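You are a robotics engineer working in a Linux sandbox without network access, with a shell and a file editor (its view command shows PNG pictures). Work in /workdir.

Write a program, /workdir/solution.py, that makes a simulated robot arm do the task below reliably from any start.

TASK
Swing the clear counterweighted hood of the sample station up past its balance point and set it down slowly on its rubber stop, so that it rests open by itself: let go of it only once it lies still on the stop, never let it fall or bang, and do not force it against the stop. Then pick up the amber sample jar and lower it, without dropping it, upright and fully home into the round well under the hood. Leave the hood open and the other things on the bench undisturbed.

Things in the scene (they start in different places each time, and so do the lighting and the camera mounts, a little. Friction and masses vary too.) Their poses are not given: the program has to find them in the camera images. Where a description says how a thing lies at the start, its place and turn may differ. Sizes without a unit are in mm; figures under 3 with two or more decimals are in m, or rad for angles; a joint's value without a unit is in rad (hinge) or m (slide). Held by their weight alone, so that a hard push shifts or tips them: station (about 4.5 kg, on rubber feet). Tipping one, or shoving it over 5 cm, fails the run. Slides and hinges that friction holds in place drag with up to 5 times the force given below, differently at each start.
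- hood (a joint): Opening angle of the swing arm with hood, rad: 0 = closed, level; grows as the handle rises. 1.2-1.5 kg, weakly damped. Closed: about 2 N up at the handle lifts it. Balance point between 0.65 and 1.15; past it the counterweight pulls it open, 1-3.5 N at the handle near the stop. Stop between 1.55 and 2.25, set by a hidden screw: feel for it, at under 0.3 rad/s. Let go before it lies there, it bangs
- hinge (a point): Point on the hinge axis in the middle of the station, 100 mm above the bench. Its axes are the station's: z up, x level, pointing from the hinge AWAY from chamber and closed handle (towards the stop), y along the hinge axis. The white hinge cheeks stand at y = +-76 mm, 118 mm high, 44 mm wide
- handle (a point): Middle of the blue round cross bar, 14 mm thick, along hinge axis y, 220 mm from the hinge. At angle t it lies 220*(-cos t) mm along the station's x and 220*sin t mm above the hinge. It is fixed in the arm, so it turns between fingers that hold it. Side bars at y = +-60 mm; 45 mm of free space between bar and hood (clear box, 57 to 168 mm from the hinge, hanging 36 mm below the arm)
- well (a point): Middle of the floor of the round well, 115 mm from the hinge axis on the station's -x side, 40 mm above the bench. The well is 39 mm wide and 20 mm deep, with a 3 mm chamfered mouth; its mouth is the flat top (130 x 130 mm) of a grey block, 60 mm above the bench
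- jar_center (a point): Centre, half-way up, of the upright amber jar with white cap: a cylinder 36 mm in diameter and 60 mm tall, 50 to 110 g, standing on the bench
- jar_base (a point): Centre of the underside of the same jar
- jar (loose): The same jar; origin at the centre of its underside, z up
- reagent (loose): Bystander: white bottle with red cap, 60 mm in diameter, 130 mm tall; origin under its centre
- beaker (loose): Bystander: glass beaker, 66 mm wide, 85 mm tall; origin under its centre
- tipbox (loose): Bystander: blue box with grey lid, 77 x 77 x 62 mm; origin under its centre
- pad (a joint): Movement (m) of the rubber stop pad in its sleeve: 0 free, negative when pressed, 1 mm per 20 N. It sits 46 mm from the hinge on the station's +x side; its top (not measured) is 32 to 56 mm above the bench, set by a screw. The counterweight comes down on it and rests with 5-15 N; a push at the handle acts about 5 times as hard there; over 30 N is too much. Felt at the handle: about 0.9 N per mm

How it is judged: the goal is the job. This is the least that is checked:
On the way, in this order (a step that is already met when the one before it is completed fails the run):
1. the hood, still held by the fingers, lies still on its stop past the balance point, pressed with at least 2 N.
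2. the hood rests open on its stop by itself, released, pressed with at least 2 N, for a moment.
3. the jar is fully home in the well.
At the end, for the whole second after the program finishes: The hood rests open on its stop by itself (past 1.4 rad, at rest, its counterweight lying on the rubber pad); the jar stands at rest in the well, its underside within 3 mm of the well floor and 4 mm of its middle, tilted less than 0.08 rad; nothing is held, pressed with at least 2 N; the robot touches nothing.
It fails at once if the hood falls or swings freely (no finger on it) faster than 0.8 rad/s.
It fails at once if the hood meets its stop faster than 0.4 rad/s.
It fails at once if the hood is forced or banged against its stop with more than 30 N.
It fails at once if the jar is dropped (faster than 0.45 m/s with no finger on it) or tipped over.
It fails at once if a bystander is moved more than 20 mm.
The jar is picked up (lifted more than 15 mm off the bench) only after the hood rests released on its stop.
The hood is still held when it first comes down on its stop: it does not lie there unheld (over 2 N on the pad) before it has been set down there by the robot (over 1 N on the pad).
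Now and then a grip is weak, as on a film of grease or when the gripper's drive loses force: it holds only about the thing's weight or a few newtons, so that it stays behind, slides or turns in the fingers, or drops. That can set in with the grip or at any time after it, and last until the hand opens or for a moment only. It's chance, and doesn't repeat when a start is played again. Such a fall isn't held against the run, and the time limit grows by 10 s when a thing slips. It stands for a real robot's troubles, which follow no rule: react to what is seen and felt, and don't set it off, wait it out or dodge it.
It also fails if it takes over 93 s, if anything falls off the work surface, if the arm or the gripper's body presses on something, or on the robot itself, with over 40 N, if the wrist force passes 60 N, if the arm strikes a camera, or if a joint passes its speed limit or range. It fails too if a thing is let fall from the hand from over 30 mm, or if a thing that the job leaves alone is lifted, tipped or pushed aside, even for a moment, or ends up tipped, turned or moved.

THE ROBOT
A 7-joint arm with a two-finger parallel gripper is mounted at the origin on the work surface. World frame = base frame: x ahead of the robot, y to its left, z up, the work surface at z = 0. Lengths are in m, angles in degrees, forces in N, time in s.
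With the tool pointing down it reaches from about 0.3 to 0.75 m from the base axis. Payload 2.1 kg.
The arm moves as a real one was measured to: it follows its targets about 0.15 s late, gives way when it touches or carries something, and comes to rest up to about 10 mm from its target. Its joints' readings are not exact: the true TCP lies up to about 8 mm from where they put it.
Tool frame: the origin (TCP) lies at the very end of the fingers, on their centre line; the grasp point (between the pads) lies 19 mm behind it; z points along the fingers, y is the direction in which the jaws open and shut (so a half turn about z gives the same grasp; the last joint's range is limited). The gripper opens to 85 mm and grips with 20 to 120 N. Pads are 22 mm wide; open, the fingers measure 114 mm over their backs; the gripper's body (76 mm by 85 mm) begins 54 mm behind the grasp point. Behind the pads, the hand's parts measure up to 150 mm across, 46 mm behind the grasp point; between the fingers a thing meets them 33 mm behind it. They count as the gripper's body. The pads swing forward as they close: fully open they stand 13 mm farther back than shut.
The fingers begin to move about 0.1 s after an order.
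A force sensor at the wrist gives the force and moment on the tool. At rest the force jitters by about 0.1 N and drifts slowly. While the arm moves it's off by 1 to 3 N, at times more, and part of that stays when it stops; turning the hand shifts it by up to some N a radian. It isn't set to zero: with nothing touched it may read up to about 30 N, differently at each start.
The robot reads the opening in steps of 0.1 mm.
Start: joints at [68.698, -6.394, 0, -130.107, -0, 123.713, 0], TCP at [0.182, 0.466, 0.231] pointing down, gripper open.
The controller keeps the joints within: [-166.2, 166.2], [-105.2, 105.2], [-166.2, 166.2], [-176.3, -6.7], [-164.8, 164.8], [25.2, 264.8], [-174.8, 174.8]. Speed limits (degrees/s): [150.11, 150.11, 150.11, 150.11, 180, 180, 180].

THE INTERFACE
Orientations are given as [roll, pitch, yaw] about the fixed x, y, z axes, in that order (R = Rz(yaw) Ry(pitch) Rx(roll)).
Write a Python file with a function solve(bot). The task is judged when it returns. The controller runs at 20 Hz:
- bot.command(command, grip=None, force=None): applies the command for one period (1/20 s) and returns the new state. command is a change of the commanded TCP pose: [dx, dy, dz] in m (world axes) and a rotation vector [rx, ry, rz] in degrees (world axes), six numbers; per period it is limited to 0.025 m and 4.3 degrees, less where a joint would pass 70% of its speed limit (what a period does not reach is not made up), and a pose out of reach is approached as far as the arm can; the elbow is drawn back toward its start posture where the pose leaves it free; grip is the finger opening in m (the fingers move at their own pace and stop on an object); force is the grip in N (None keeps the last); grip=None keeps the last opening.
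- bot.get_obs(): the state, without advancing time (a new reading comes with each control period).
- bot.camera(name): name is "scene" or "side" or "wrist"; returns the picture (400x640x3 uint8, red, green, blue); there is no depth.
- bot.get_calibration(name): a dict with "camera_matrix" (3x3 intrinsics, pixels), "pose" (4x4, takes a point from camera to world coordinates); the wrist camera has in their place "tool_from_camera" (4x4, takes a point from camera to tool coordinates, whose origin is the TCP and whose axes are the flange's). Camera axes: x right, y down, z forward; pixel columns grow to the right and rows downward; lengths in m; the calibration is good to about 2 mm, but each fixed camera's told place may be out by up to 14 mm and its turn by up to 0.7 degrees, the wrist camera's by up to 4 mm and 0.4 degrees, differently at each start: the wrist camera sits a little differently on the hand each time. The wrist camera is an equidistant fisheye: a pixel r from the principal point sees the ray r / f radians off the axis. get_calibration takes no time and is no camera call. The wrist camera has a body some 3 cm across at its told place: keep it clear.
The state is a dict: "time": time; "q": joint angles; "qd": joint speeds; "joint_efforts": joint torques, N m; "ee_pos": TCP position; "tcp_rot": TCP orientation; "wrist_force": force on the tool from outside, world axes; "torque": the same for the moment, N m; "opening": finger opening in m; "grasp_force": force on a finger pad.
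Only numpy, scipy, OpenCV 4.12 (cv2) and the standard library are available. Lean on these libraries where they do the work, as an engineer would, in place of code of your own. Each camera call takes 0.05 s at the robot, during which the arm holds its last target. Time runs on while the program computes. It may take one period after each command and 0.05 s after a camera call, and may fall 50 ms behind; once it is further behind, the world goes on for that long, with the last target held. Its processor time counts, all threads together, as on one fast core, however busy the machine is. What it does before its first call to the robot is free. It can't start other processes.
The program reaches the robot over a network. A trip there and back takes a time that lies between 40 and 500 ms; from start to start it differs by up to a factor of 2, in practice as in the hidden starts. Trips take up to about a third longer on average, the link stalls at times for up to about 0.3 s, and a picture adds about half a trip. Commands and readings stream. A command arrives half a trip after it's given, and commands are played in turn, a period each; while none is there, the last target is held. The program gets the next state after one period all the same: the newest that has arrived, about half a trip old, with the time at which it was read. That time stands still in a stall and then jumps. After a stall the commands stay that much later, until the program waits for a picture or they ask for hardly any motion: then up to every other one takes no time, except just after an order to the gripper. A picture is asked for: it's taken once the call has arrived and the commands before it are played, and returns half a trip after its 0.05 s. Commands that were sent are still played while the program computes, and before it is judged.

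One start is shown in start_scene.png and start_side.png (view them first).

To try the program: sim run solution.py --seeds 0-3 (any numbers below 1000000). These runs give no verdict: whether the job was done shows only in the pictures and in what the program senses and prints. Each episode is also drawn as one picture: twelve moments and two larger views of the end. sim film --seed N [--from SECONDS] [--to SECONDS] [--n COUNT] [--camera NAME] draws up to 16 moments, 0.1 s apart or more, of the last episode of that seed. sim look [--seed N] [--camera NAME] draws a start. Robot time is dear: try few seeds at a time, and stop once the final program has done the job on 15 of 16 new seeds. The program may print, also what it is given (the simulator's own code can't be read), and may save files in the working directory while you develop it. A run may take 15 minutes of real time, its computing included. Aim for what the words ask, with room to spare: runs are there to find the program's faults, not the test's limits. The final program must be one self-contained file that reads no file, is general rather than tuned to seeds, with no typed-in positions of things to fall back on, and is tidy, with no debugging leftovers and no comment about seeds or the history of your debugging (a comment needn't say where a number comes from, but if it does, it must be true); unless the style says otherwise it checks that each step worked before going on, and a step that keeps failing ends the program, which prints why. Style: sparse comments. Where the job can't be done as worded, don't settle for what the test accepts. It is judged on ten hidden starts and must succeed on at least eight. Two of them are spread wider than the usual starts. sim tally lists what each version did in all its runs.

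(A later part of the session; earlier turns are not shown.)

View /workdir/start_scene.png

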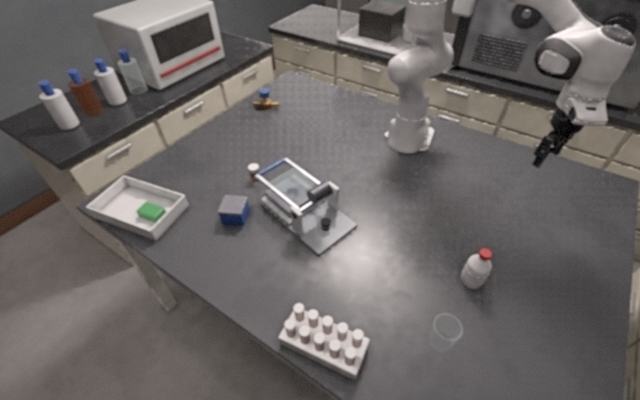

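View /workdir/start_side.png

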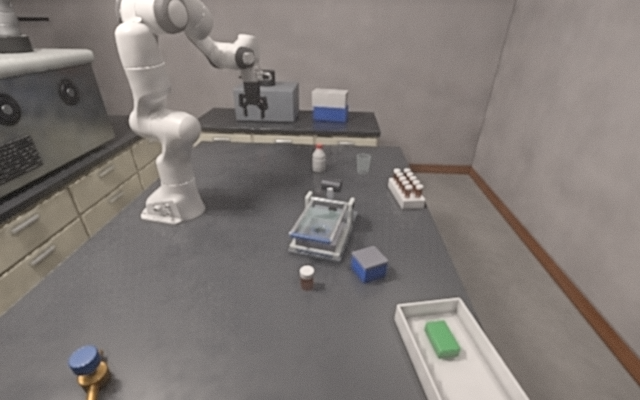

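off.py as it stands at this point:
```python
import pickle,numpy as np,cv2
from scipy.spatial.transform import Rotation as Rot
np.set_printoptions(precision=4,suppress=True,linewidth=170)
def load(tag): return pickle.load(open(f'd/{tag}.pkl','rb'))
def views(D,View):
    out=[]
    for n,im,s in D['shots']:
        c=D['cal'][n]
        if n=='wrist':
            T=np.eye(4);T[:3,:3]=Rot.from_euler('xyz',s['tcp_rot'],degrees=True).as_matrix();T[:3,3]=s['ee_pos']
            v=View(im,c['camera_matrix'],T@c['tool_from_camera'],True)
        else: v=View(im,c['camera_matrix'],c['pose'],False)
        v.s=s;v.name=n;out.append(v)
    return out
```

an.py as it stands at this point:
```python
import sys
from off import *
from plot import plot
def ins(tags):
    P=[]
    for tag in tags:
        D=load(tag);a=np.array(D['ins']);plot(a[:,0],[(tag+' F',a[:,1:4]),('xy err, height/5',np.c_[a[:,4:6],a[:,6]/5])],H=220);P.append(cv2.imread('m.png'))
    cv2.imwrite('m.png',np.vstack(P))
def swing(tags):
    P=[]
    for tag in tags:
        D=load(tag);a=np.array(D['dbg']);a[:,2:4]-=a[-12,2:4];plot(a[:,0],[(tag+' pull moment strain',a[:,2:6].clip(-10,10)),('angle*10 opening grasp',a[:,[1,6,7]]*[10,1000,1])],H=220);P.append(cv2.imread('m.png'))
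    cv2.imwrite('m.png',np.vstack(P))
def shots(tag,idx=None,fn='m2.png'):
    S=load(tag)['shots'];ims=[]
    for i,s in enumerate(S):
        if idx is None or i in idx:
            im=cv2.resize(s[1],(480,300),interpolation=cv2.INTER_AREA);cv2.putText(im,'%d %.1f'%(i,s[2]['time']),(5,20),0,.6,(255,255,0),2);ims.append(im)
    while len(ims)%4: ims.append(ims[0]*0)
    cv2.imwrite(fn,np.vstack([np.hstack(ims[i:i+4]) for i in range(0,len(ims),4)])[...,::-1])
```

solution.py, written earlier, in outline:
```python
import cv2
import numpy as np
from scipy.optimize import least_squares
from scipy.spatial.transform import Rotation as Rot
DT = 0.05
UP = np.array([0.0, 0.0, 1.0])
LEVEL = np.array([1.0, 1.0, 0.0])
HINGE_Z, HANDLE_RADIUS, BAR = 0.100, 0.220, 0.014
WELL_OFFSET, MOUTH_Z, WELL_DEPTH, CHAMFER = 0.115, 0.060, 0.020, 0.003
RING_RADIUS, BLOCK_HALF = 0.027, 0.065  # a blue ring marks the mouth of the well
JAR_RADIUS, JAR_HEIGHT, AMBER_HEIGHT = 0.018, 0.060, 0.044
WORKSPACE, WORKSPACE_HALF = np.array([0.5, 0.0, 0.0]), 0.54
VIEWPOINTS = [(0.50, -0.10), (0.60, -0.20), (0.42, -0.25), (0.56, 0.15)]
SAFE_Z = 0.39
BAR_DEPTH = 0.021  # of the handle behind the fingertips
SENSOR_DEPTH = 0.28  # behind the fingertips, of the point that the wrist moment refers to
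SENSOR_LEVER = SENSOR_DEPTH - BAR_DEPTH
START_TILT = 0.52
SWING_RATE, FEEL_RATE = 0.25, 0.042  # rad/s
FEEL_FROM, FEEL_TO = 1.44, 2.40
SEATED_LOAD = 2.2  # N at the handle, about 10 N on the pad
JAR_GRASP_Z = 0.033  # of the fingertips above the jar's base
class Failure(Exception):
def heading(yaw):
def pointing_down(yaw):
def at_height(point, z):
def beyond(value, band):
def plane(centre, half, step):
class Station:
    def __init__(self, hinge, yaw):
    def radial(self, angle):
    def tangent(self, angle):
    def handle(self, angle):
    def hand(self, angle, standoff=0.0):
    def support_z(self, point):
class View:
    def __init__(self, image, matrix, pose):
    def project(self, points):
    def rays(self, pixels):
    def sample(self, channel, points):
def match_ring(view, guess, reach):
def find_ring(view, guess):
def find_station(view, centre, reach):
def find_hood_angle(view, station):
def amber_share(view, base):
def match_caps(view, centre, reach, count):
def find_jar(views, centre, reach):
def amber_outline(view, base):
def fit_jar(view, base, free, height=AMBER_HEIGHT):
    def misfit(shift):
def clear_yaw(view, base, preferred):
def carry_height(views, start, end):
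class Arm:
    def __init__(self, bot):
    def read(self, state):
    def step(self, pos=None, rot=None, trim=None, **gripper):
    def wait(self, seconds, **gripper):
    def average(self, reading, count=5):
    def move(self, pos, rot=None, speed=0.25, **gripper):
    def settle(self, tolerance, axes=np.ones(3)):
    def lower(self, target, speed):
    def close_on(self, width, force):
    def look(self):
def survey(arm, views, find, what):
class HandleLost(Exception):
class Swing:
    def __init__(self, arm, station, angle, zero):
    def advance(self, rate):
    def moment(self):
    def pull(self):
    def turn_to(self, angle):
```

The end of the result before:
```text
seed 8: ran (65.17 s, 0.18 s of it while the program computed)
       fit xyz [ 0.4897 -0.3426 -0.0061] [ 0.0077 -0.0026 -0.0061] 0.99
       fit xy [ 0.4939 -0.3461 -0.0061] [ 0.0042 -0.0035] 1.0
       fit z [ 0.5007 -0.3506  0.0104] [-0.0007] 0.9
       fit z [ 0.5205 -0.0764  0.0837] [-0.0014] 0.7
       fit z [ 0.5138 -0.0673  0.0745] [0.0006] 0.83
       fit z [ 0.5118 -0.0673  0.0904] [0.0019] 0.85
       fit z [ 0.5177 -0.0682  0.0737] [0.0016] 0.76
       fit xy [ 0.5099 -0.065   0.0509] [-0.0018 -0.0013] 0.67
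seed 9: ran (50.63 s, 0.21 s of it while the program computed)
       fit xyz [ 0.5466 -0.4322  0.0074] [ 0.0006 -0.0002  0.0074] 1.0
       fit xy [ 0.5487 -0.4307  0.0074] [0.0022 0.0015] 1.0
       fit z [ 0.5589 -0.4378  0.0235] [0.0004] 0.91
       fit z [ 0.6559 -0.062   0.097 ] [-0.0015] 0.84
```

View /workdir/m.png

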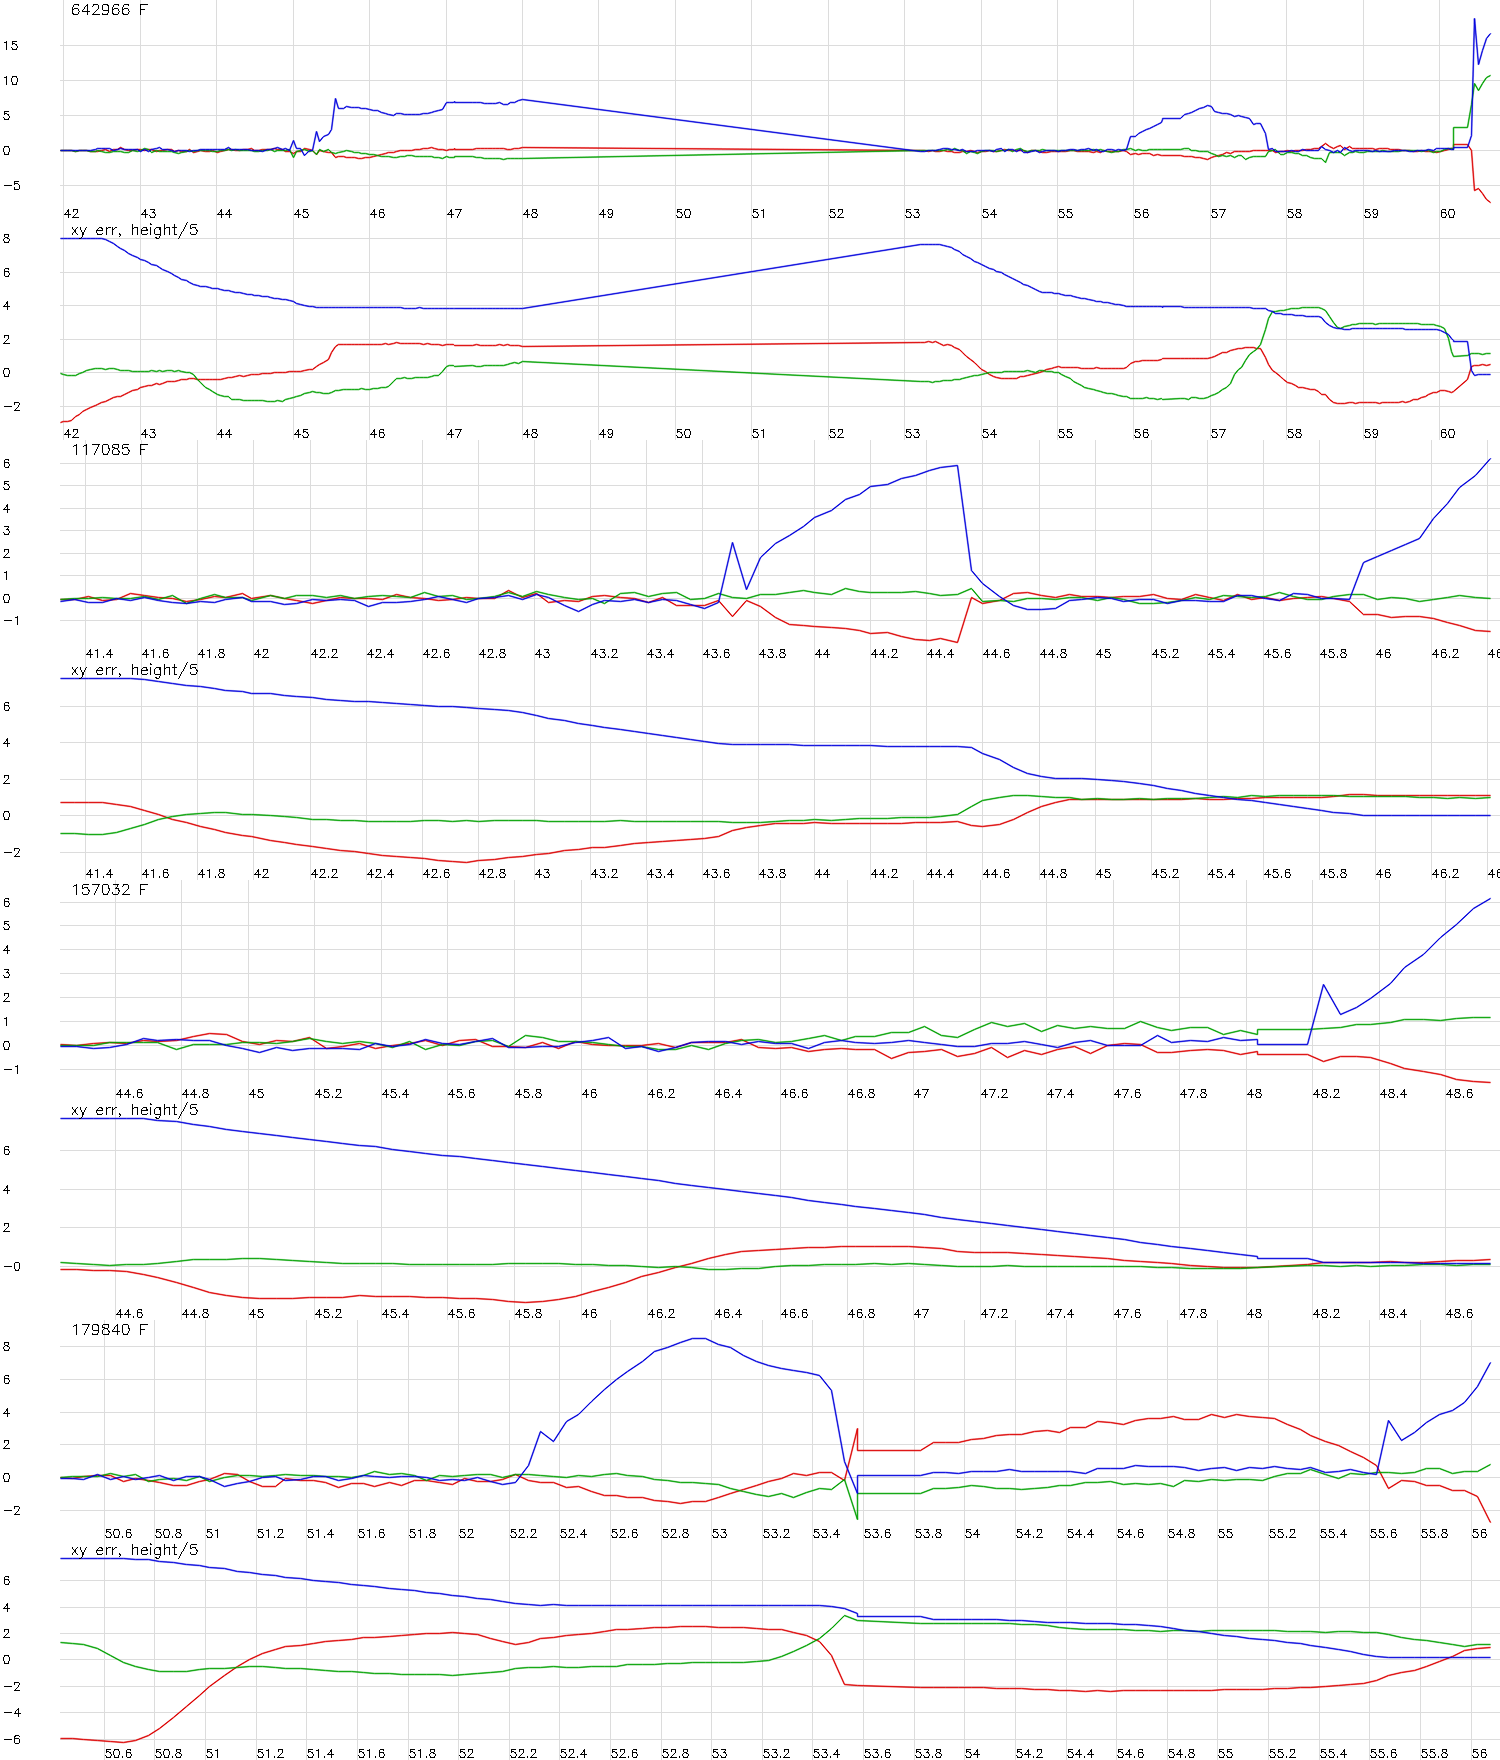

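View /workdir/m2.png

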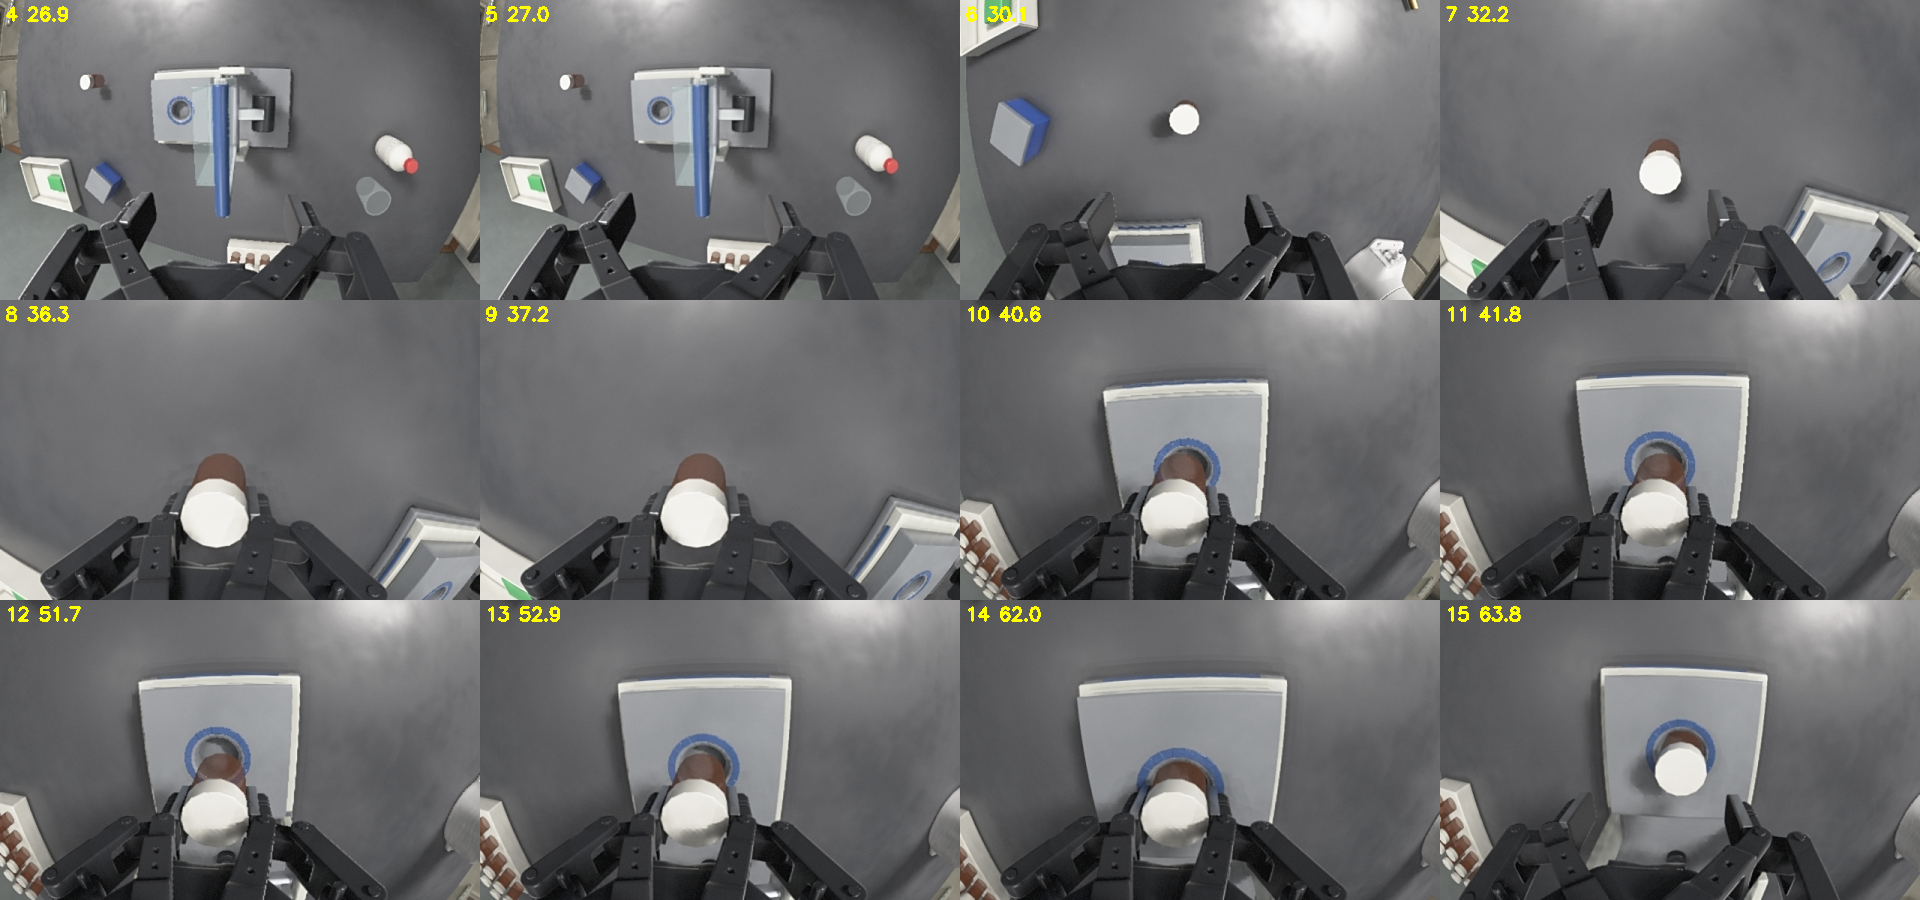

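```bash
cd /workdir; cat > t7.py <<'E'
from off import *
from solution import *
import solution as S
def arcs(v,base):
    o=amber_outline(v,base);r=v.rays(o);s=r[:,:2]/r[:,2:];out=[]
    for h in(0,AMBER_HEIGHT):
        p=v.eye[:2]+s*(base[2]+h-v.eye[2]);n=(v.eye-base)[:2];n/=np.linalg.norm(n);d=p-base[:2]
        k=(abs(np.linalg.norm(d,axis=1)-.018)<.003)&(d@n>.003)
        f=least_squares(lambda c:np.linalg.norm(p[k]-c[:2],axis=1)-c[2],np.r_[base[:2],.018],loss='cauchy',f_scale=.0003,x_scale=.001)
        g=least_squares(lambda c:np.linalg.norm(p[k]-c[:2],axis=1)-.018,base[:2],loss='cauchy',f_scale=.0003,x_scale=.001)
        out+=[*(g.x-base[:2])*1000,f.x[2]*1000]
    return np.round(out,1)
for tag,w,j in(('866939',[.57,-.0758,.0591],[.5009,-.4023,-.0009]),('206562',[.551,.048,.052],[.5038,-.3483,-.008]),('062830',[.452,-.0654,.0598],[.5365,-.3306,0]),('642966',[.5168,-.0677,.0539],[.4939,-.3461,-.0061]),('117085',[.648,-.061,.0674],[.5487,-.4307,.0074]),('157032',[.5328,-.0863,.0558],None),('179840',[.6127,-.0933,.052],None)):
    V=views(load(tag),lambda a,b,c,d:View(a,b,c));w=np.array(w);print(tag)
    for k in(0,1,2,4,10,11,len(V)-2,len(V)-1):
        v=V[k];r=find_ring(v,w)
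        if r is not None: print('  ',k,'eye',(v.eye-w).round(3),'yaw',v.s['tcp_rot'].round(0),'ring',((r-w)*1000).round(1)[:2])
    if j: print('   arcs',V[8].s['tcp_rot'].round(1),arcs(V[8],np.array(j)))
E
python3 t7.py
```

```text
866939
   0 eye [-0.148 -0.012  0.471] yaw [179.  -1.  -0.] ring [ 0.5 -8.2]
   1 eye [-0.104 -0.195  0.226] yaw [-150.   -1.   -8.] ring [-3.6 -0.1]
   2 eye [-0.1   -0.146  0.153] yaw [-150.    0.   -8.] ring [-1.2  1.3]
   4 eye [-0.024  0.356  0.388] yaw [147.  -2.  -9.] ring [  0.3 -10.3]
   10 eye [-0.018 -0.081  0.207] yaw [-180.   -0.   82.] ring [-0.3 -0.8]
   11 eye [-0.023 -0.076  0.184] yaw [180.   0.  82.] ring [ 0. -0.]
   14 eye [-0.022 -0.076  0.156] yaw [180.  -0.  82.] ring [-0.1  0.9]
   15 eye [-0.019 -0.077  0.208] yaw [178.   0.  82.] ring [-0.2 -0. ]
   arcs [179.8  -0.3  80.1] [-0.  -0.2 18.2 -0.2  0.3 18.8]
206562
   0 eye [-0.129 -0.136  0.478] yaw [179.  -1.  -0.] ring [  8.  -10.5]
   1 eye [-0.088 -0.204  0.233] yaw [-150.    1.   -5.] ring [6.1 1.5]
   2 eye [-0.086 -0.157  0.16 ] yaw [-149.   -0.   -6.] ring [8.8 2.6]
   4 eye [-0.058  0.153  0.468] yaw [176.  -2.  -4.] ring [  4.7 -17.5]
   10 eye [-0.014 -0.085  0.208] yaw [-179.   -1.   84.] ring [-0.5 -0.4]
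   11 eye [-0.018 -0.075  0.184] yaw [-180.   -0.   85.] ring [0.1 0.3]
   14 eye [-0.019 -0.074  0.156] yaw [180.  -0.  85.] ring [-0.4  1.6]
   15 eye [-0.016 -0.075  0.206] yaw [178.  -0.  85.] ring [-0.4 -0.1]
   arcs [-179.7   -0.1  -29.6] [-0.1 -0.1 19.1  0.1 -0.1 21. ]
062830
   0 eye [-0.03  -0.022  0.471] yaw [179.  -1.  -0.] ring [  0.5 -10.8]
   1 eye [-0.113 -0.191  0.225] yaw [-151.    1.  -11.] ring [-3.  -7.2]
   2 eye [-0.101 -0.148  0.153] yaw [-149.    0.  -10.] ring [-2.1 -5.5]
   4 eye [-0.026  0.285  0.427] yaw [158.  -2.  -9.] ring [  3.2 -14. ]
   10 eye [-0.022 -0.087  0.205] yaw [-179.   -0.   80.] ring [-0.4 -0.3]
   11 eye [-0.029 -0.075  0.181] yaw [180.  -0.  80.] ring [0.1 0. ]
   12 eye [-0.025 -0.075  0.153] yaw [180.   0.  80.] ring [-0.1  0.7]
   13 eye [-0.023 -0.076  0.208] yaw [178.   0.  80.] ring [-0.4 -0.2]
   arcs [179.9  -0.1  63.1] [-0.2 -0.2 18.  -0.1  0.3 19.3]
642966
   0 eye [-0.095 -0.021  0.477] yaw [179.  -1.  -0.] ring [  3.8 -13.6]
   1 eye [-0.04  -0.225  0.229] yaw [-150.   -1.    9.] ring [-0.9 -1.6]
   2 eye [-0.051 -0.175  0.159] yaw [-149.    0.    9.] ring [ 2.8 -1.1]
   4 eye [-0.1    0.158  0.461] yaw [172.  -1.   9.] ring [  4.7 -17.2]
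   10 eye [ 0.001 -0.093  0.204] yaw [-180.   -2.   97.] ring [-1.2 -0. ]
   11 eye [-0.005 -0.08   0.194] yaw [180.  -1.  99.] ring [0. 0.]
   14 eye [-0.002 -0.078  0.154] yaw [180.  -0.  98.] ring [-0.2  2.4]
   15 eye [ 0.002 -0.061  0.204] yaw [178.   1. 100.] ring [-5.1  4. ]
   arcs [-179.8   -0.4   24.5] [-0.1 -0.1 18.7  0.4  0.2 20.4]
117085
   0 eye [-0.226 -0.027  0.463] yaw [179.  -1.  -0.] ring [ 2.3 -9. ]
   1 eye [-0.04  -0.215  0.217] yaw [-151.   -1.    8.] ring [-0.9 -4.5]
   2 eye [-0.044 -0.167  0.143] yaw [-150.    0.   10.] ring [-0. -6.]
   4 eye [-0.106  0.179  0.453] yaw [171.  -1.  10.] ring [ 1.9 -5.2]
   10 eye [ 0.012 -0.084  0.204] yaw [180.  -1. 101.] ring [ 0.1 -0.2]
   11 eye [ 0.005 -0.081  0.191] yaw [-180.   -1.  100.] ring [0.1 0.1]
   12 eye [ 0.004 -0.078  0.155] yaw [-180.    0.   99.] ring [0.  1.5]
   13 eye [ 0.006 -0.078  0.224] yaw [178.   1.  99.] ring [-0.   0.1]
   arcs [179.8  -0.4  91.4] [ 0.2 -0.1 17.4 -0.1  0.2 18.1]
157032
   0 eye [-0.111 -0.001  0.475] yaw [179.  -1.  -0.] ring [  0.4 -17.1]
   1 eye [-0.118 -0.196  0.23 ] yaw [-150.   -1.  -13.] ring [-4.4 -9. ]
   2 eye [-0.11  -0.146  0.157] yaw [-149.   -0.  -13.] ring [-1.6 -7.3]
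   4 eye [-0.018  0.253  0.441] yaw [163.  -2. -13.] ring [ -0.8 -22.1]
   10 eye [-0.037 -0.084  0.208] yaw [178.  -2.  75.] ring [ 0. -0.]
   11 eye [-0.032 -0.074  0.193] yaw [180.  -1.  77.] ring [-0.  0.]
   12 eye [-0.031 -0.072  0.157] yaw [180.   0.  77.] ring [0.4 1. ]
   13 eye [-0.028 -0.074  0.222] yaw [178.   0.  77.] ring [-0.2 -0.4]
179840
   0 eye [-0.191  0.006  0.479] yaw [179.  -1.  -0.] ring [  7.7 -13.8]
   1 eye [-0.129 -0.185  0.234] yaw [-150.    0.  -17.] ring [ 4.1 -1. ]
   2 eye [-0.117 -0.138  0.16 ] yaw [-150.    0.  -16.] ring [ 8.8 -1.5]
   4 eye [0.011 0.303 0.413] yaw [154.  -1. -18.] ring [  1.9 -22.1]
   10 eye [-0.03  -0.08   0.209] yaw [179.  -2.  71.] ring [-1.8  1.4]
   11 eye [-0.037 -0.066  0.195] yaw [-179.   -0.   73.] ring [ 0. -0.]
   12 eye [-0.031 -0.065  0.158] yaw [180.  -0.  73.] ring [-0.6  2.4]
   13 eye [-0.023 -0.066  0.221] yaw [179.   0.  73.] ring [-1.5  0.1]
```

```bash
cd /workdir; cat > t8.py <<'E'
import sys
from an import *
tag,a,b=sys.argv[1],float(sys.argv[2]),float(sys.argv[3])
L=load(tag)['log'];t=np.array([l[2]['time'] for l in L]);g=lambda k:np.array([l[2][k] for l in L])
s=(t>a)&(t<b);c=np.cumsum([l[0] for l in L],0)[s];R=Rot.from_euler('xyz',g('tcp_rot')[s],degrees=True);z=lambda x:x-x[0]
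plot(t[s],[('pos',z(g('ee_pos')[s])*1000),('cmd',z(c[:,:3])*1000),('rot',(R*R[0].inv()).as_rotvec(degrees=True)),('cmdrot',z(c[:,3:])),('qd',g('qd')[s].clip(-6,6)),('F',z(g('wrist_force')[s])),('open,grasp',np.c_[g('opening')[s]*1000,g('grasp_force')[s]])],H=200)
E
python3 t8.py 642966 50 64
```

View /workdir/m.png

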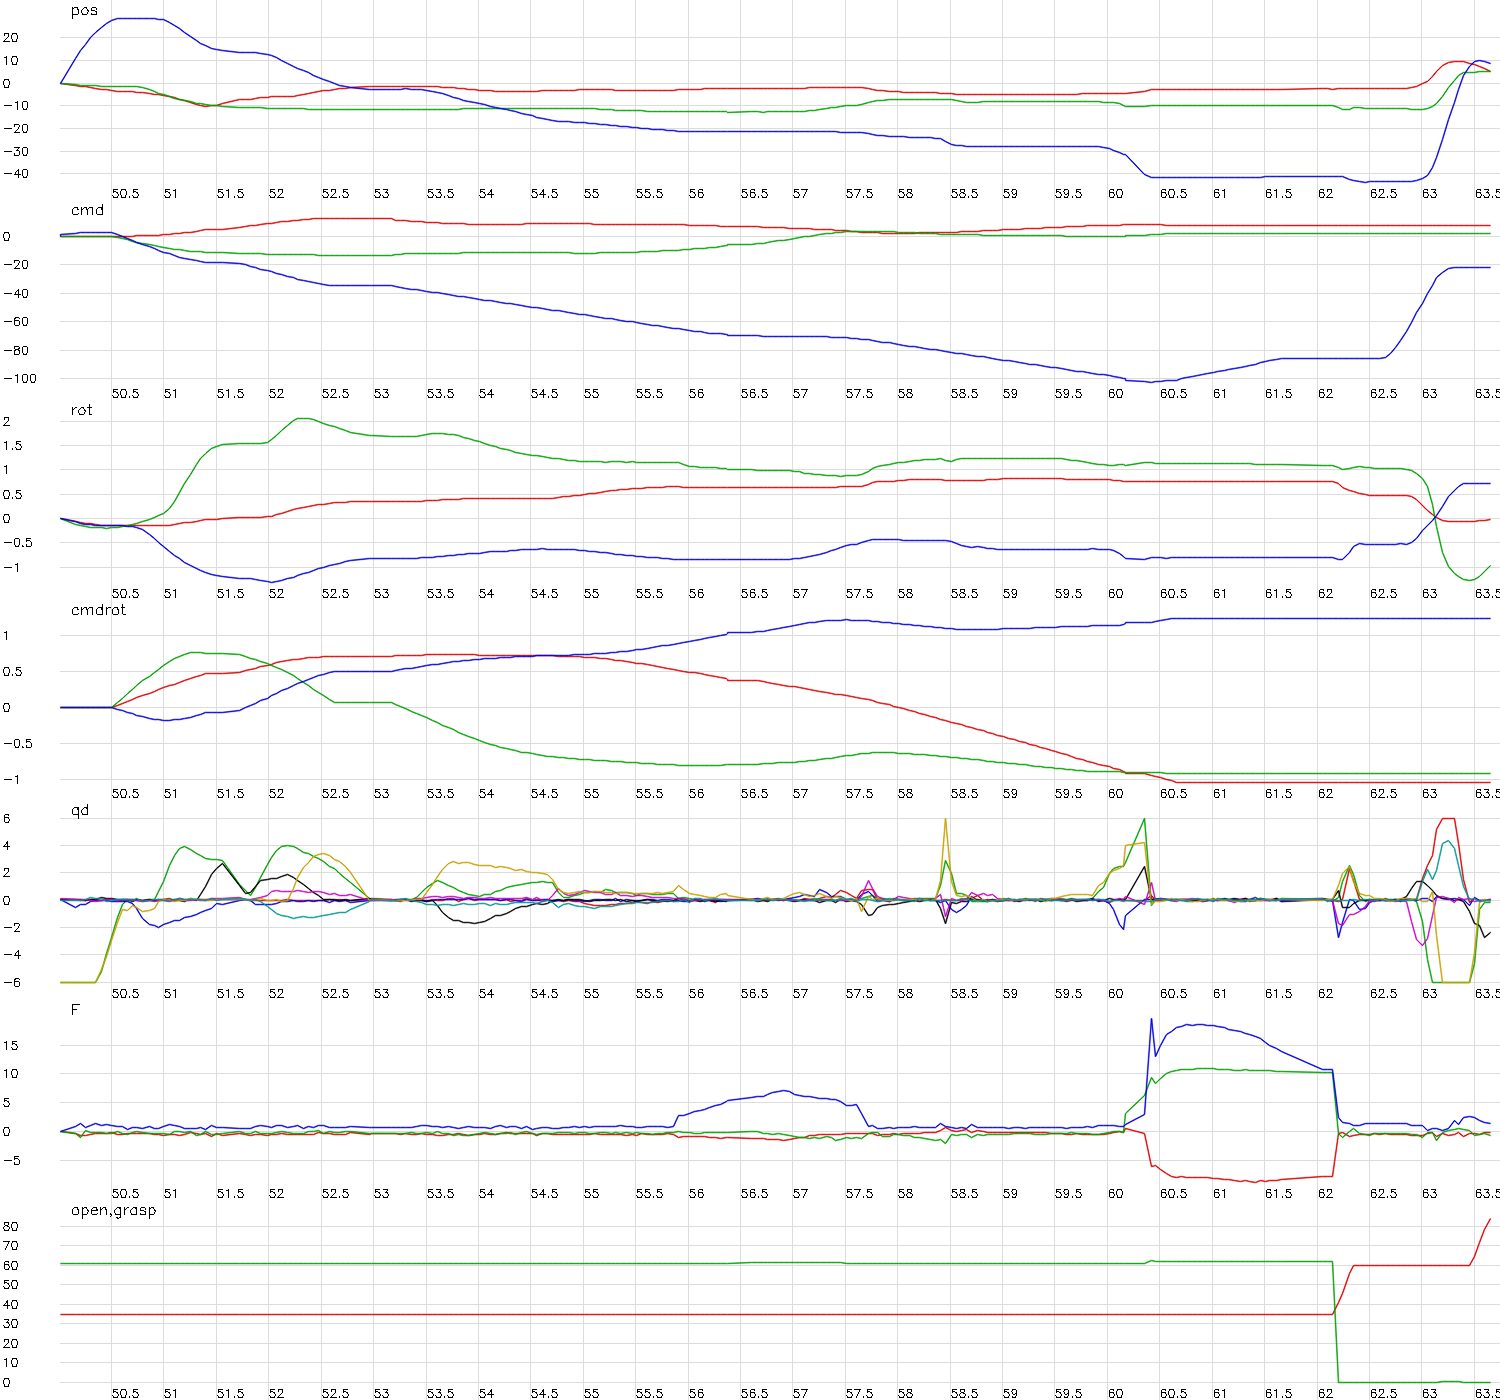

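```bash
cd /workdir; sim film --seed 8 --from 54 --to 63 --n 4 --camera scene; sim film --seed 8 --from 54 --to 63 --n 4 --camera side; ls -t pics | head -3; python3 -c "
from an import *
for tag in ('642966','206562','117085'):
  D=load(tag);S=D['shots'];print(S[-2][2]['q'])
L=load('642966')['log'];t=np.array([l[2]['time'] for l in L]);e=np.array([l[2]['joint_efforts'] for l in L]);s=t>50
plot(t[s],[('eff',e[s]-e[s][60])],H=500)"
```

```text
picture: /workdir/pics/part_0_8.png
picture: /workdir/pics/part_1_8.png
part_1_8.png
part_0_8.png
film_14_11.png
[  -7.5106   13.0566   -0.0981 -133.9184    0.7006  146.9117 -106.6672]
[   3.8486   17.4547    1.3117 -127.1206   -0.5172  144.7782  -79.3676]
[  -6.686    30.3171    1.4098 -103.3773   -1.0309  133.6386 -103.9768]
```

View /workdir/pics/part_0_8.png

View /workdir/pics/part_1_8.png

View /workdir/m.png

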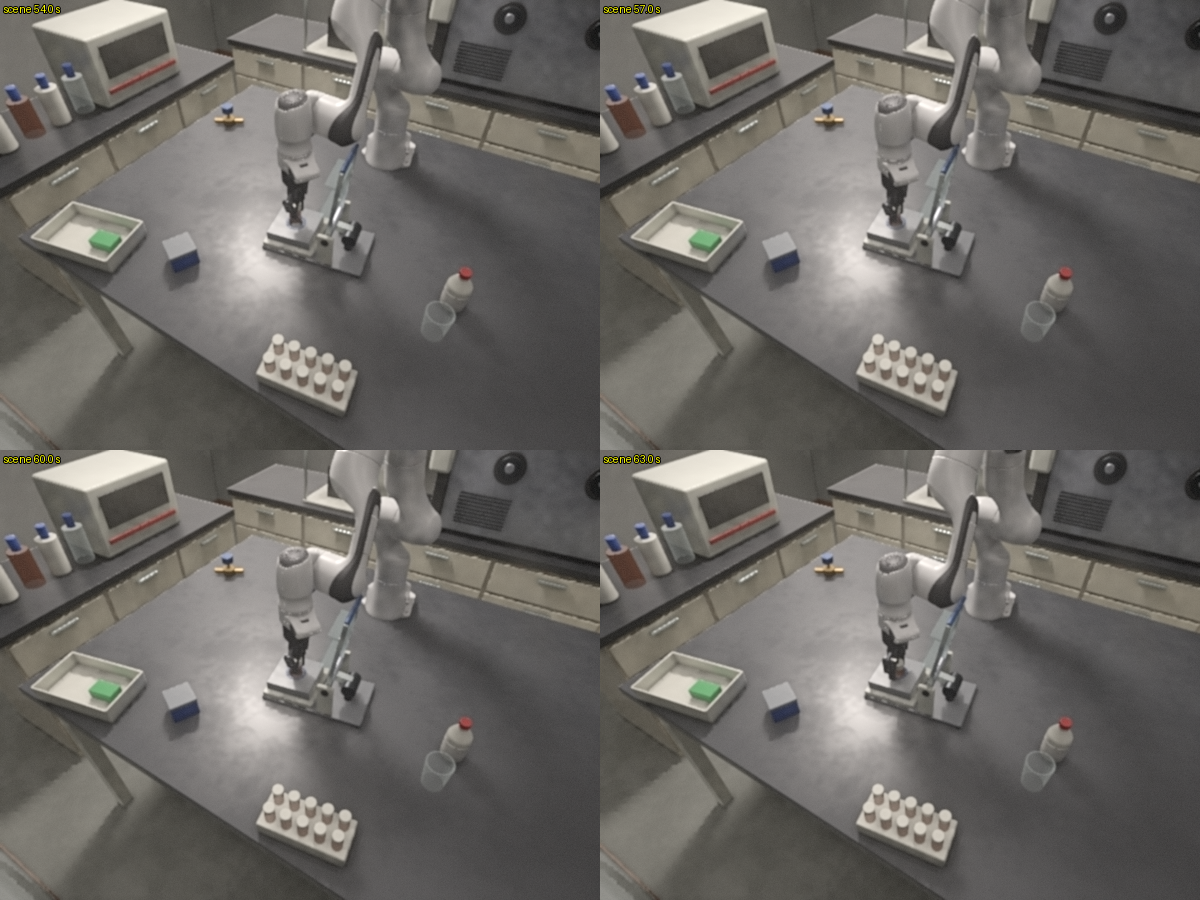

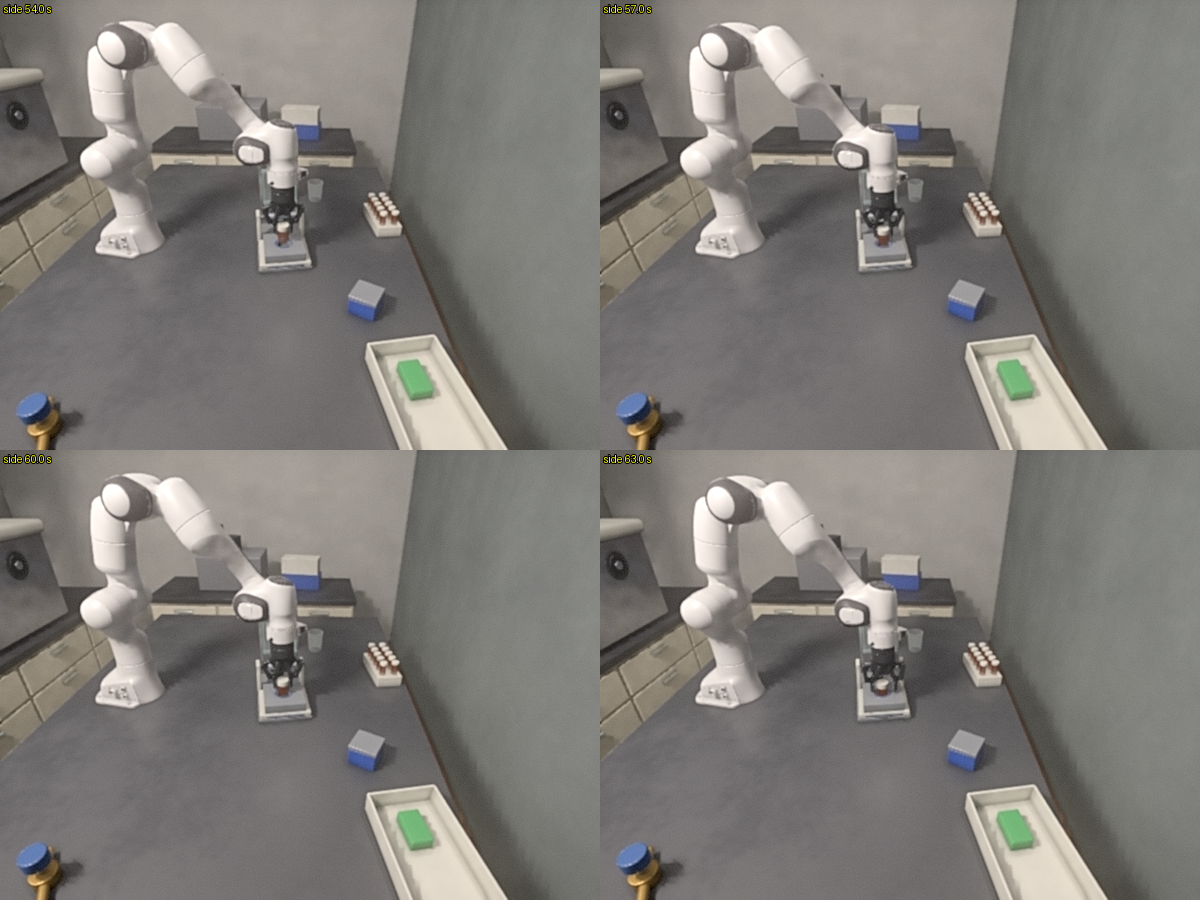

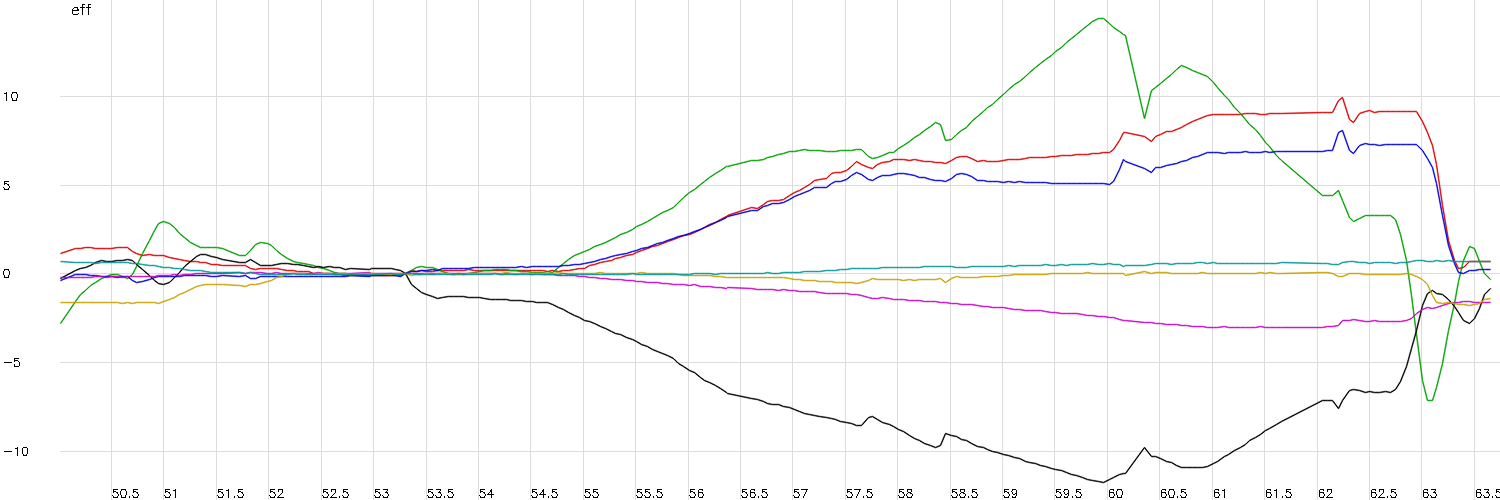

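```bash
cd /workdir; cat > geo.py <<'E'
from off import *
from solution import *
from scipy.spatial import cKDTree
A=[0,0,0,.0825,-.0825,0,.088];Dd=[.333,0,.316,0,.384,0,0];AL=np.array([0,-1,1,1,-1,1,1])*np.pi/2
def fk(q,tool=.107+.1708):
    T=np.eye(4);o=[]
    for a,d,al,t in zip(A,Dd,AL,q):
        ca,sa,c,s=np.cos(al),np.sin(al),np.cos(t),np.sin(t)
        T=T@np.array([[c,-s,0,a],[s*ca,c*ca,-sa,-d*sa],[s*sa,c*sa,ca,d*ca],[0,0,0,1]]);o.append(T)
    E=np.eye(4);E[2,3]=tool;o.append(T@E);return o
def box(x,y,z,st=.005):
    return np.stack(np.meshgrid(*[np.linspace(a,b,max(2,int((b-a)/st)+1)) for a,b in(x,y,z)]),-1).reshape(-1,3)
b=box((-.05,.05),(.0,.13),(-.2,.05),.007);L5=b[np.where(b[:,2]>0,np.hypot(b[:,0],b[:,2])<.05,(b[:,1]>.04))]
b=box((-.044,.088),(-.044,.088),(0,.107),.007);L7=b[(np.hypot(b[:,0],b[:,1])<.046)|((abs(b[:,0]-b[:,1])<.05)&(b[:,2]>.055)&(b[:,0]+b[:,1]>0)&(b[:,0]+b[:,1]<.15))]
G=np.vstack([box((-.038,.038),(-.043,.043),(-.17,-.073),.008),box((-.02,.02),(-.075,.075),(-.11,-.05),.008)])
HOOD=np.vstack([box((.057,.168),(-.055,.055),(-.036,.005)),box((0,.227),(-.066,-.054),(-.007,.007)),box((0,.227),(.054,.066),(-.007,.007)),box((.213,.227),(-.066,.066),(-.007,.007))])
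def clear(q,st,t):
    tr=cKDTree(st.hinge+HOOD@np.array([st.radial(t),st.y,st.tangent(t)]));F=fk(q)
    return [round(1000*tr.query(P@F[i][:3,:3].T+F[i][:3,3])[0].min()) for P,i in((L5,4),(L7,6),(G,7))]
def ik(p,R,q3):
    def f(x):
        q=np.r_[x[:2],q3,x[2:]];T=fk(q)[-1];return np.r_[T[:3,3]-p,(Rot.from_matrix(T[:3,:3])*R.inv()).as_rotvec()*.3]
    x=least_squares(f,[0,.2,-2.2,0,2.4,-1.5]).x;return np.r_[x[:2],q3,x[2:]]
if __name__=='__main__':
  for tag,w,yaw,t in(('642966',[.5168,-.0677],1.7226,1.668),('206562',[.551,.048],1.48,1.612),('117085',[.648,-.061],1.736,1.715)):
    st=Station(np.r_[w,.1]+.115*heading(yaw),yaw);D=load(tag)
    s=D['shots'][-2][2];print(fk(np.radians(s['q']))[-1][:3,3]-s['ee_pos'])
    for k in(10,11,-2): s=D['shots'][k][2];print(tag,s['ee_pos'][2].round(3),clear(np.radians(s['q']),st,t))
  for lean in(0,.2,.25,.3):
    r=[]
    for w in([.4,-.15],[.4,.08],[.65,-.15],[.65,.08]):
      for yaw in(1.,1.57,2.1):
        for q3 in(-.2,0,.2):
          st=Station(np.r_[w,.1]+.115*heading(yaw),yaw);R=Rot.from_rotvec(-lean*st.y)*pointing_down(yaw)
          q=ik(np.r_[w,.073],R,q3);r.append(clear(q,st,1.55)+list(np.degrees(q[4:])))
    print(lean,np.min(r,0).round(),np.max(r,0).round()[3:])
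E
python3 geo.py
```

```text
[ 0.     -0.      0.0026]
642966 0.116 [29, 33, 62]
642966 0.105 [13, 13, 49]
642966 0.065 [0, 6, 47]
[-0.     -0.      0.0026]
206562 0.117 [40, 24, 52]
206562 0.092 [23, 2, 43]
206562 0.065 [5, 1, 42]
[0.     0.     0.0026]
117085 0.129 [39, 40, 61]
117085 0.115 [25, 26, 56]
117085 0.078 [1, 14, 50]
0 [   0.    1.   38.   -9.  133. -141.] [  9. 152. -45.]
0.2 [   2.   23.   55.    1.  117. -153.] [ 29. 162. -59.]
0.25 [  10.   33.   59.    2.  113. -155.] [ 39. 163. -64.]
0.3 [  21.   42.   63.    4.  109. -157.] [ 48. 164. -69.]
```

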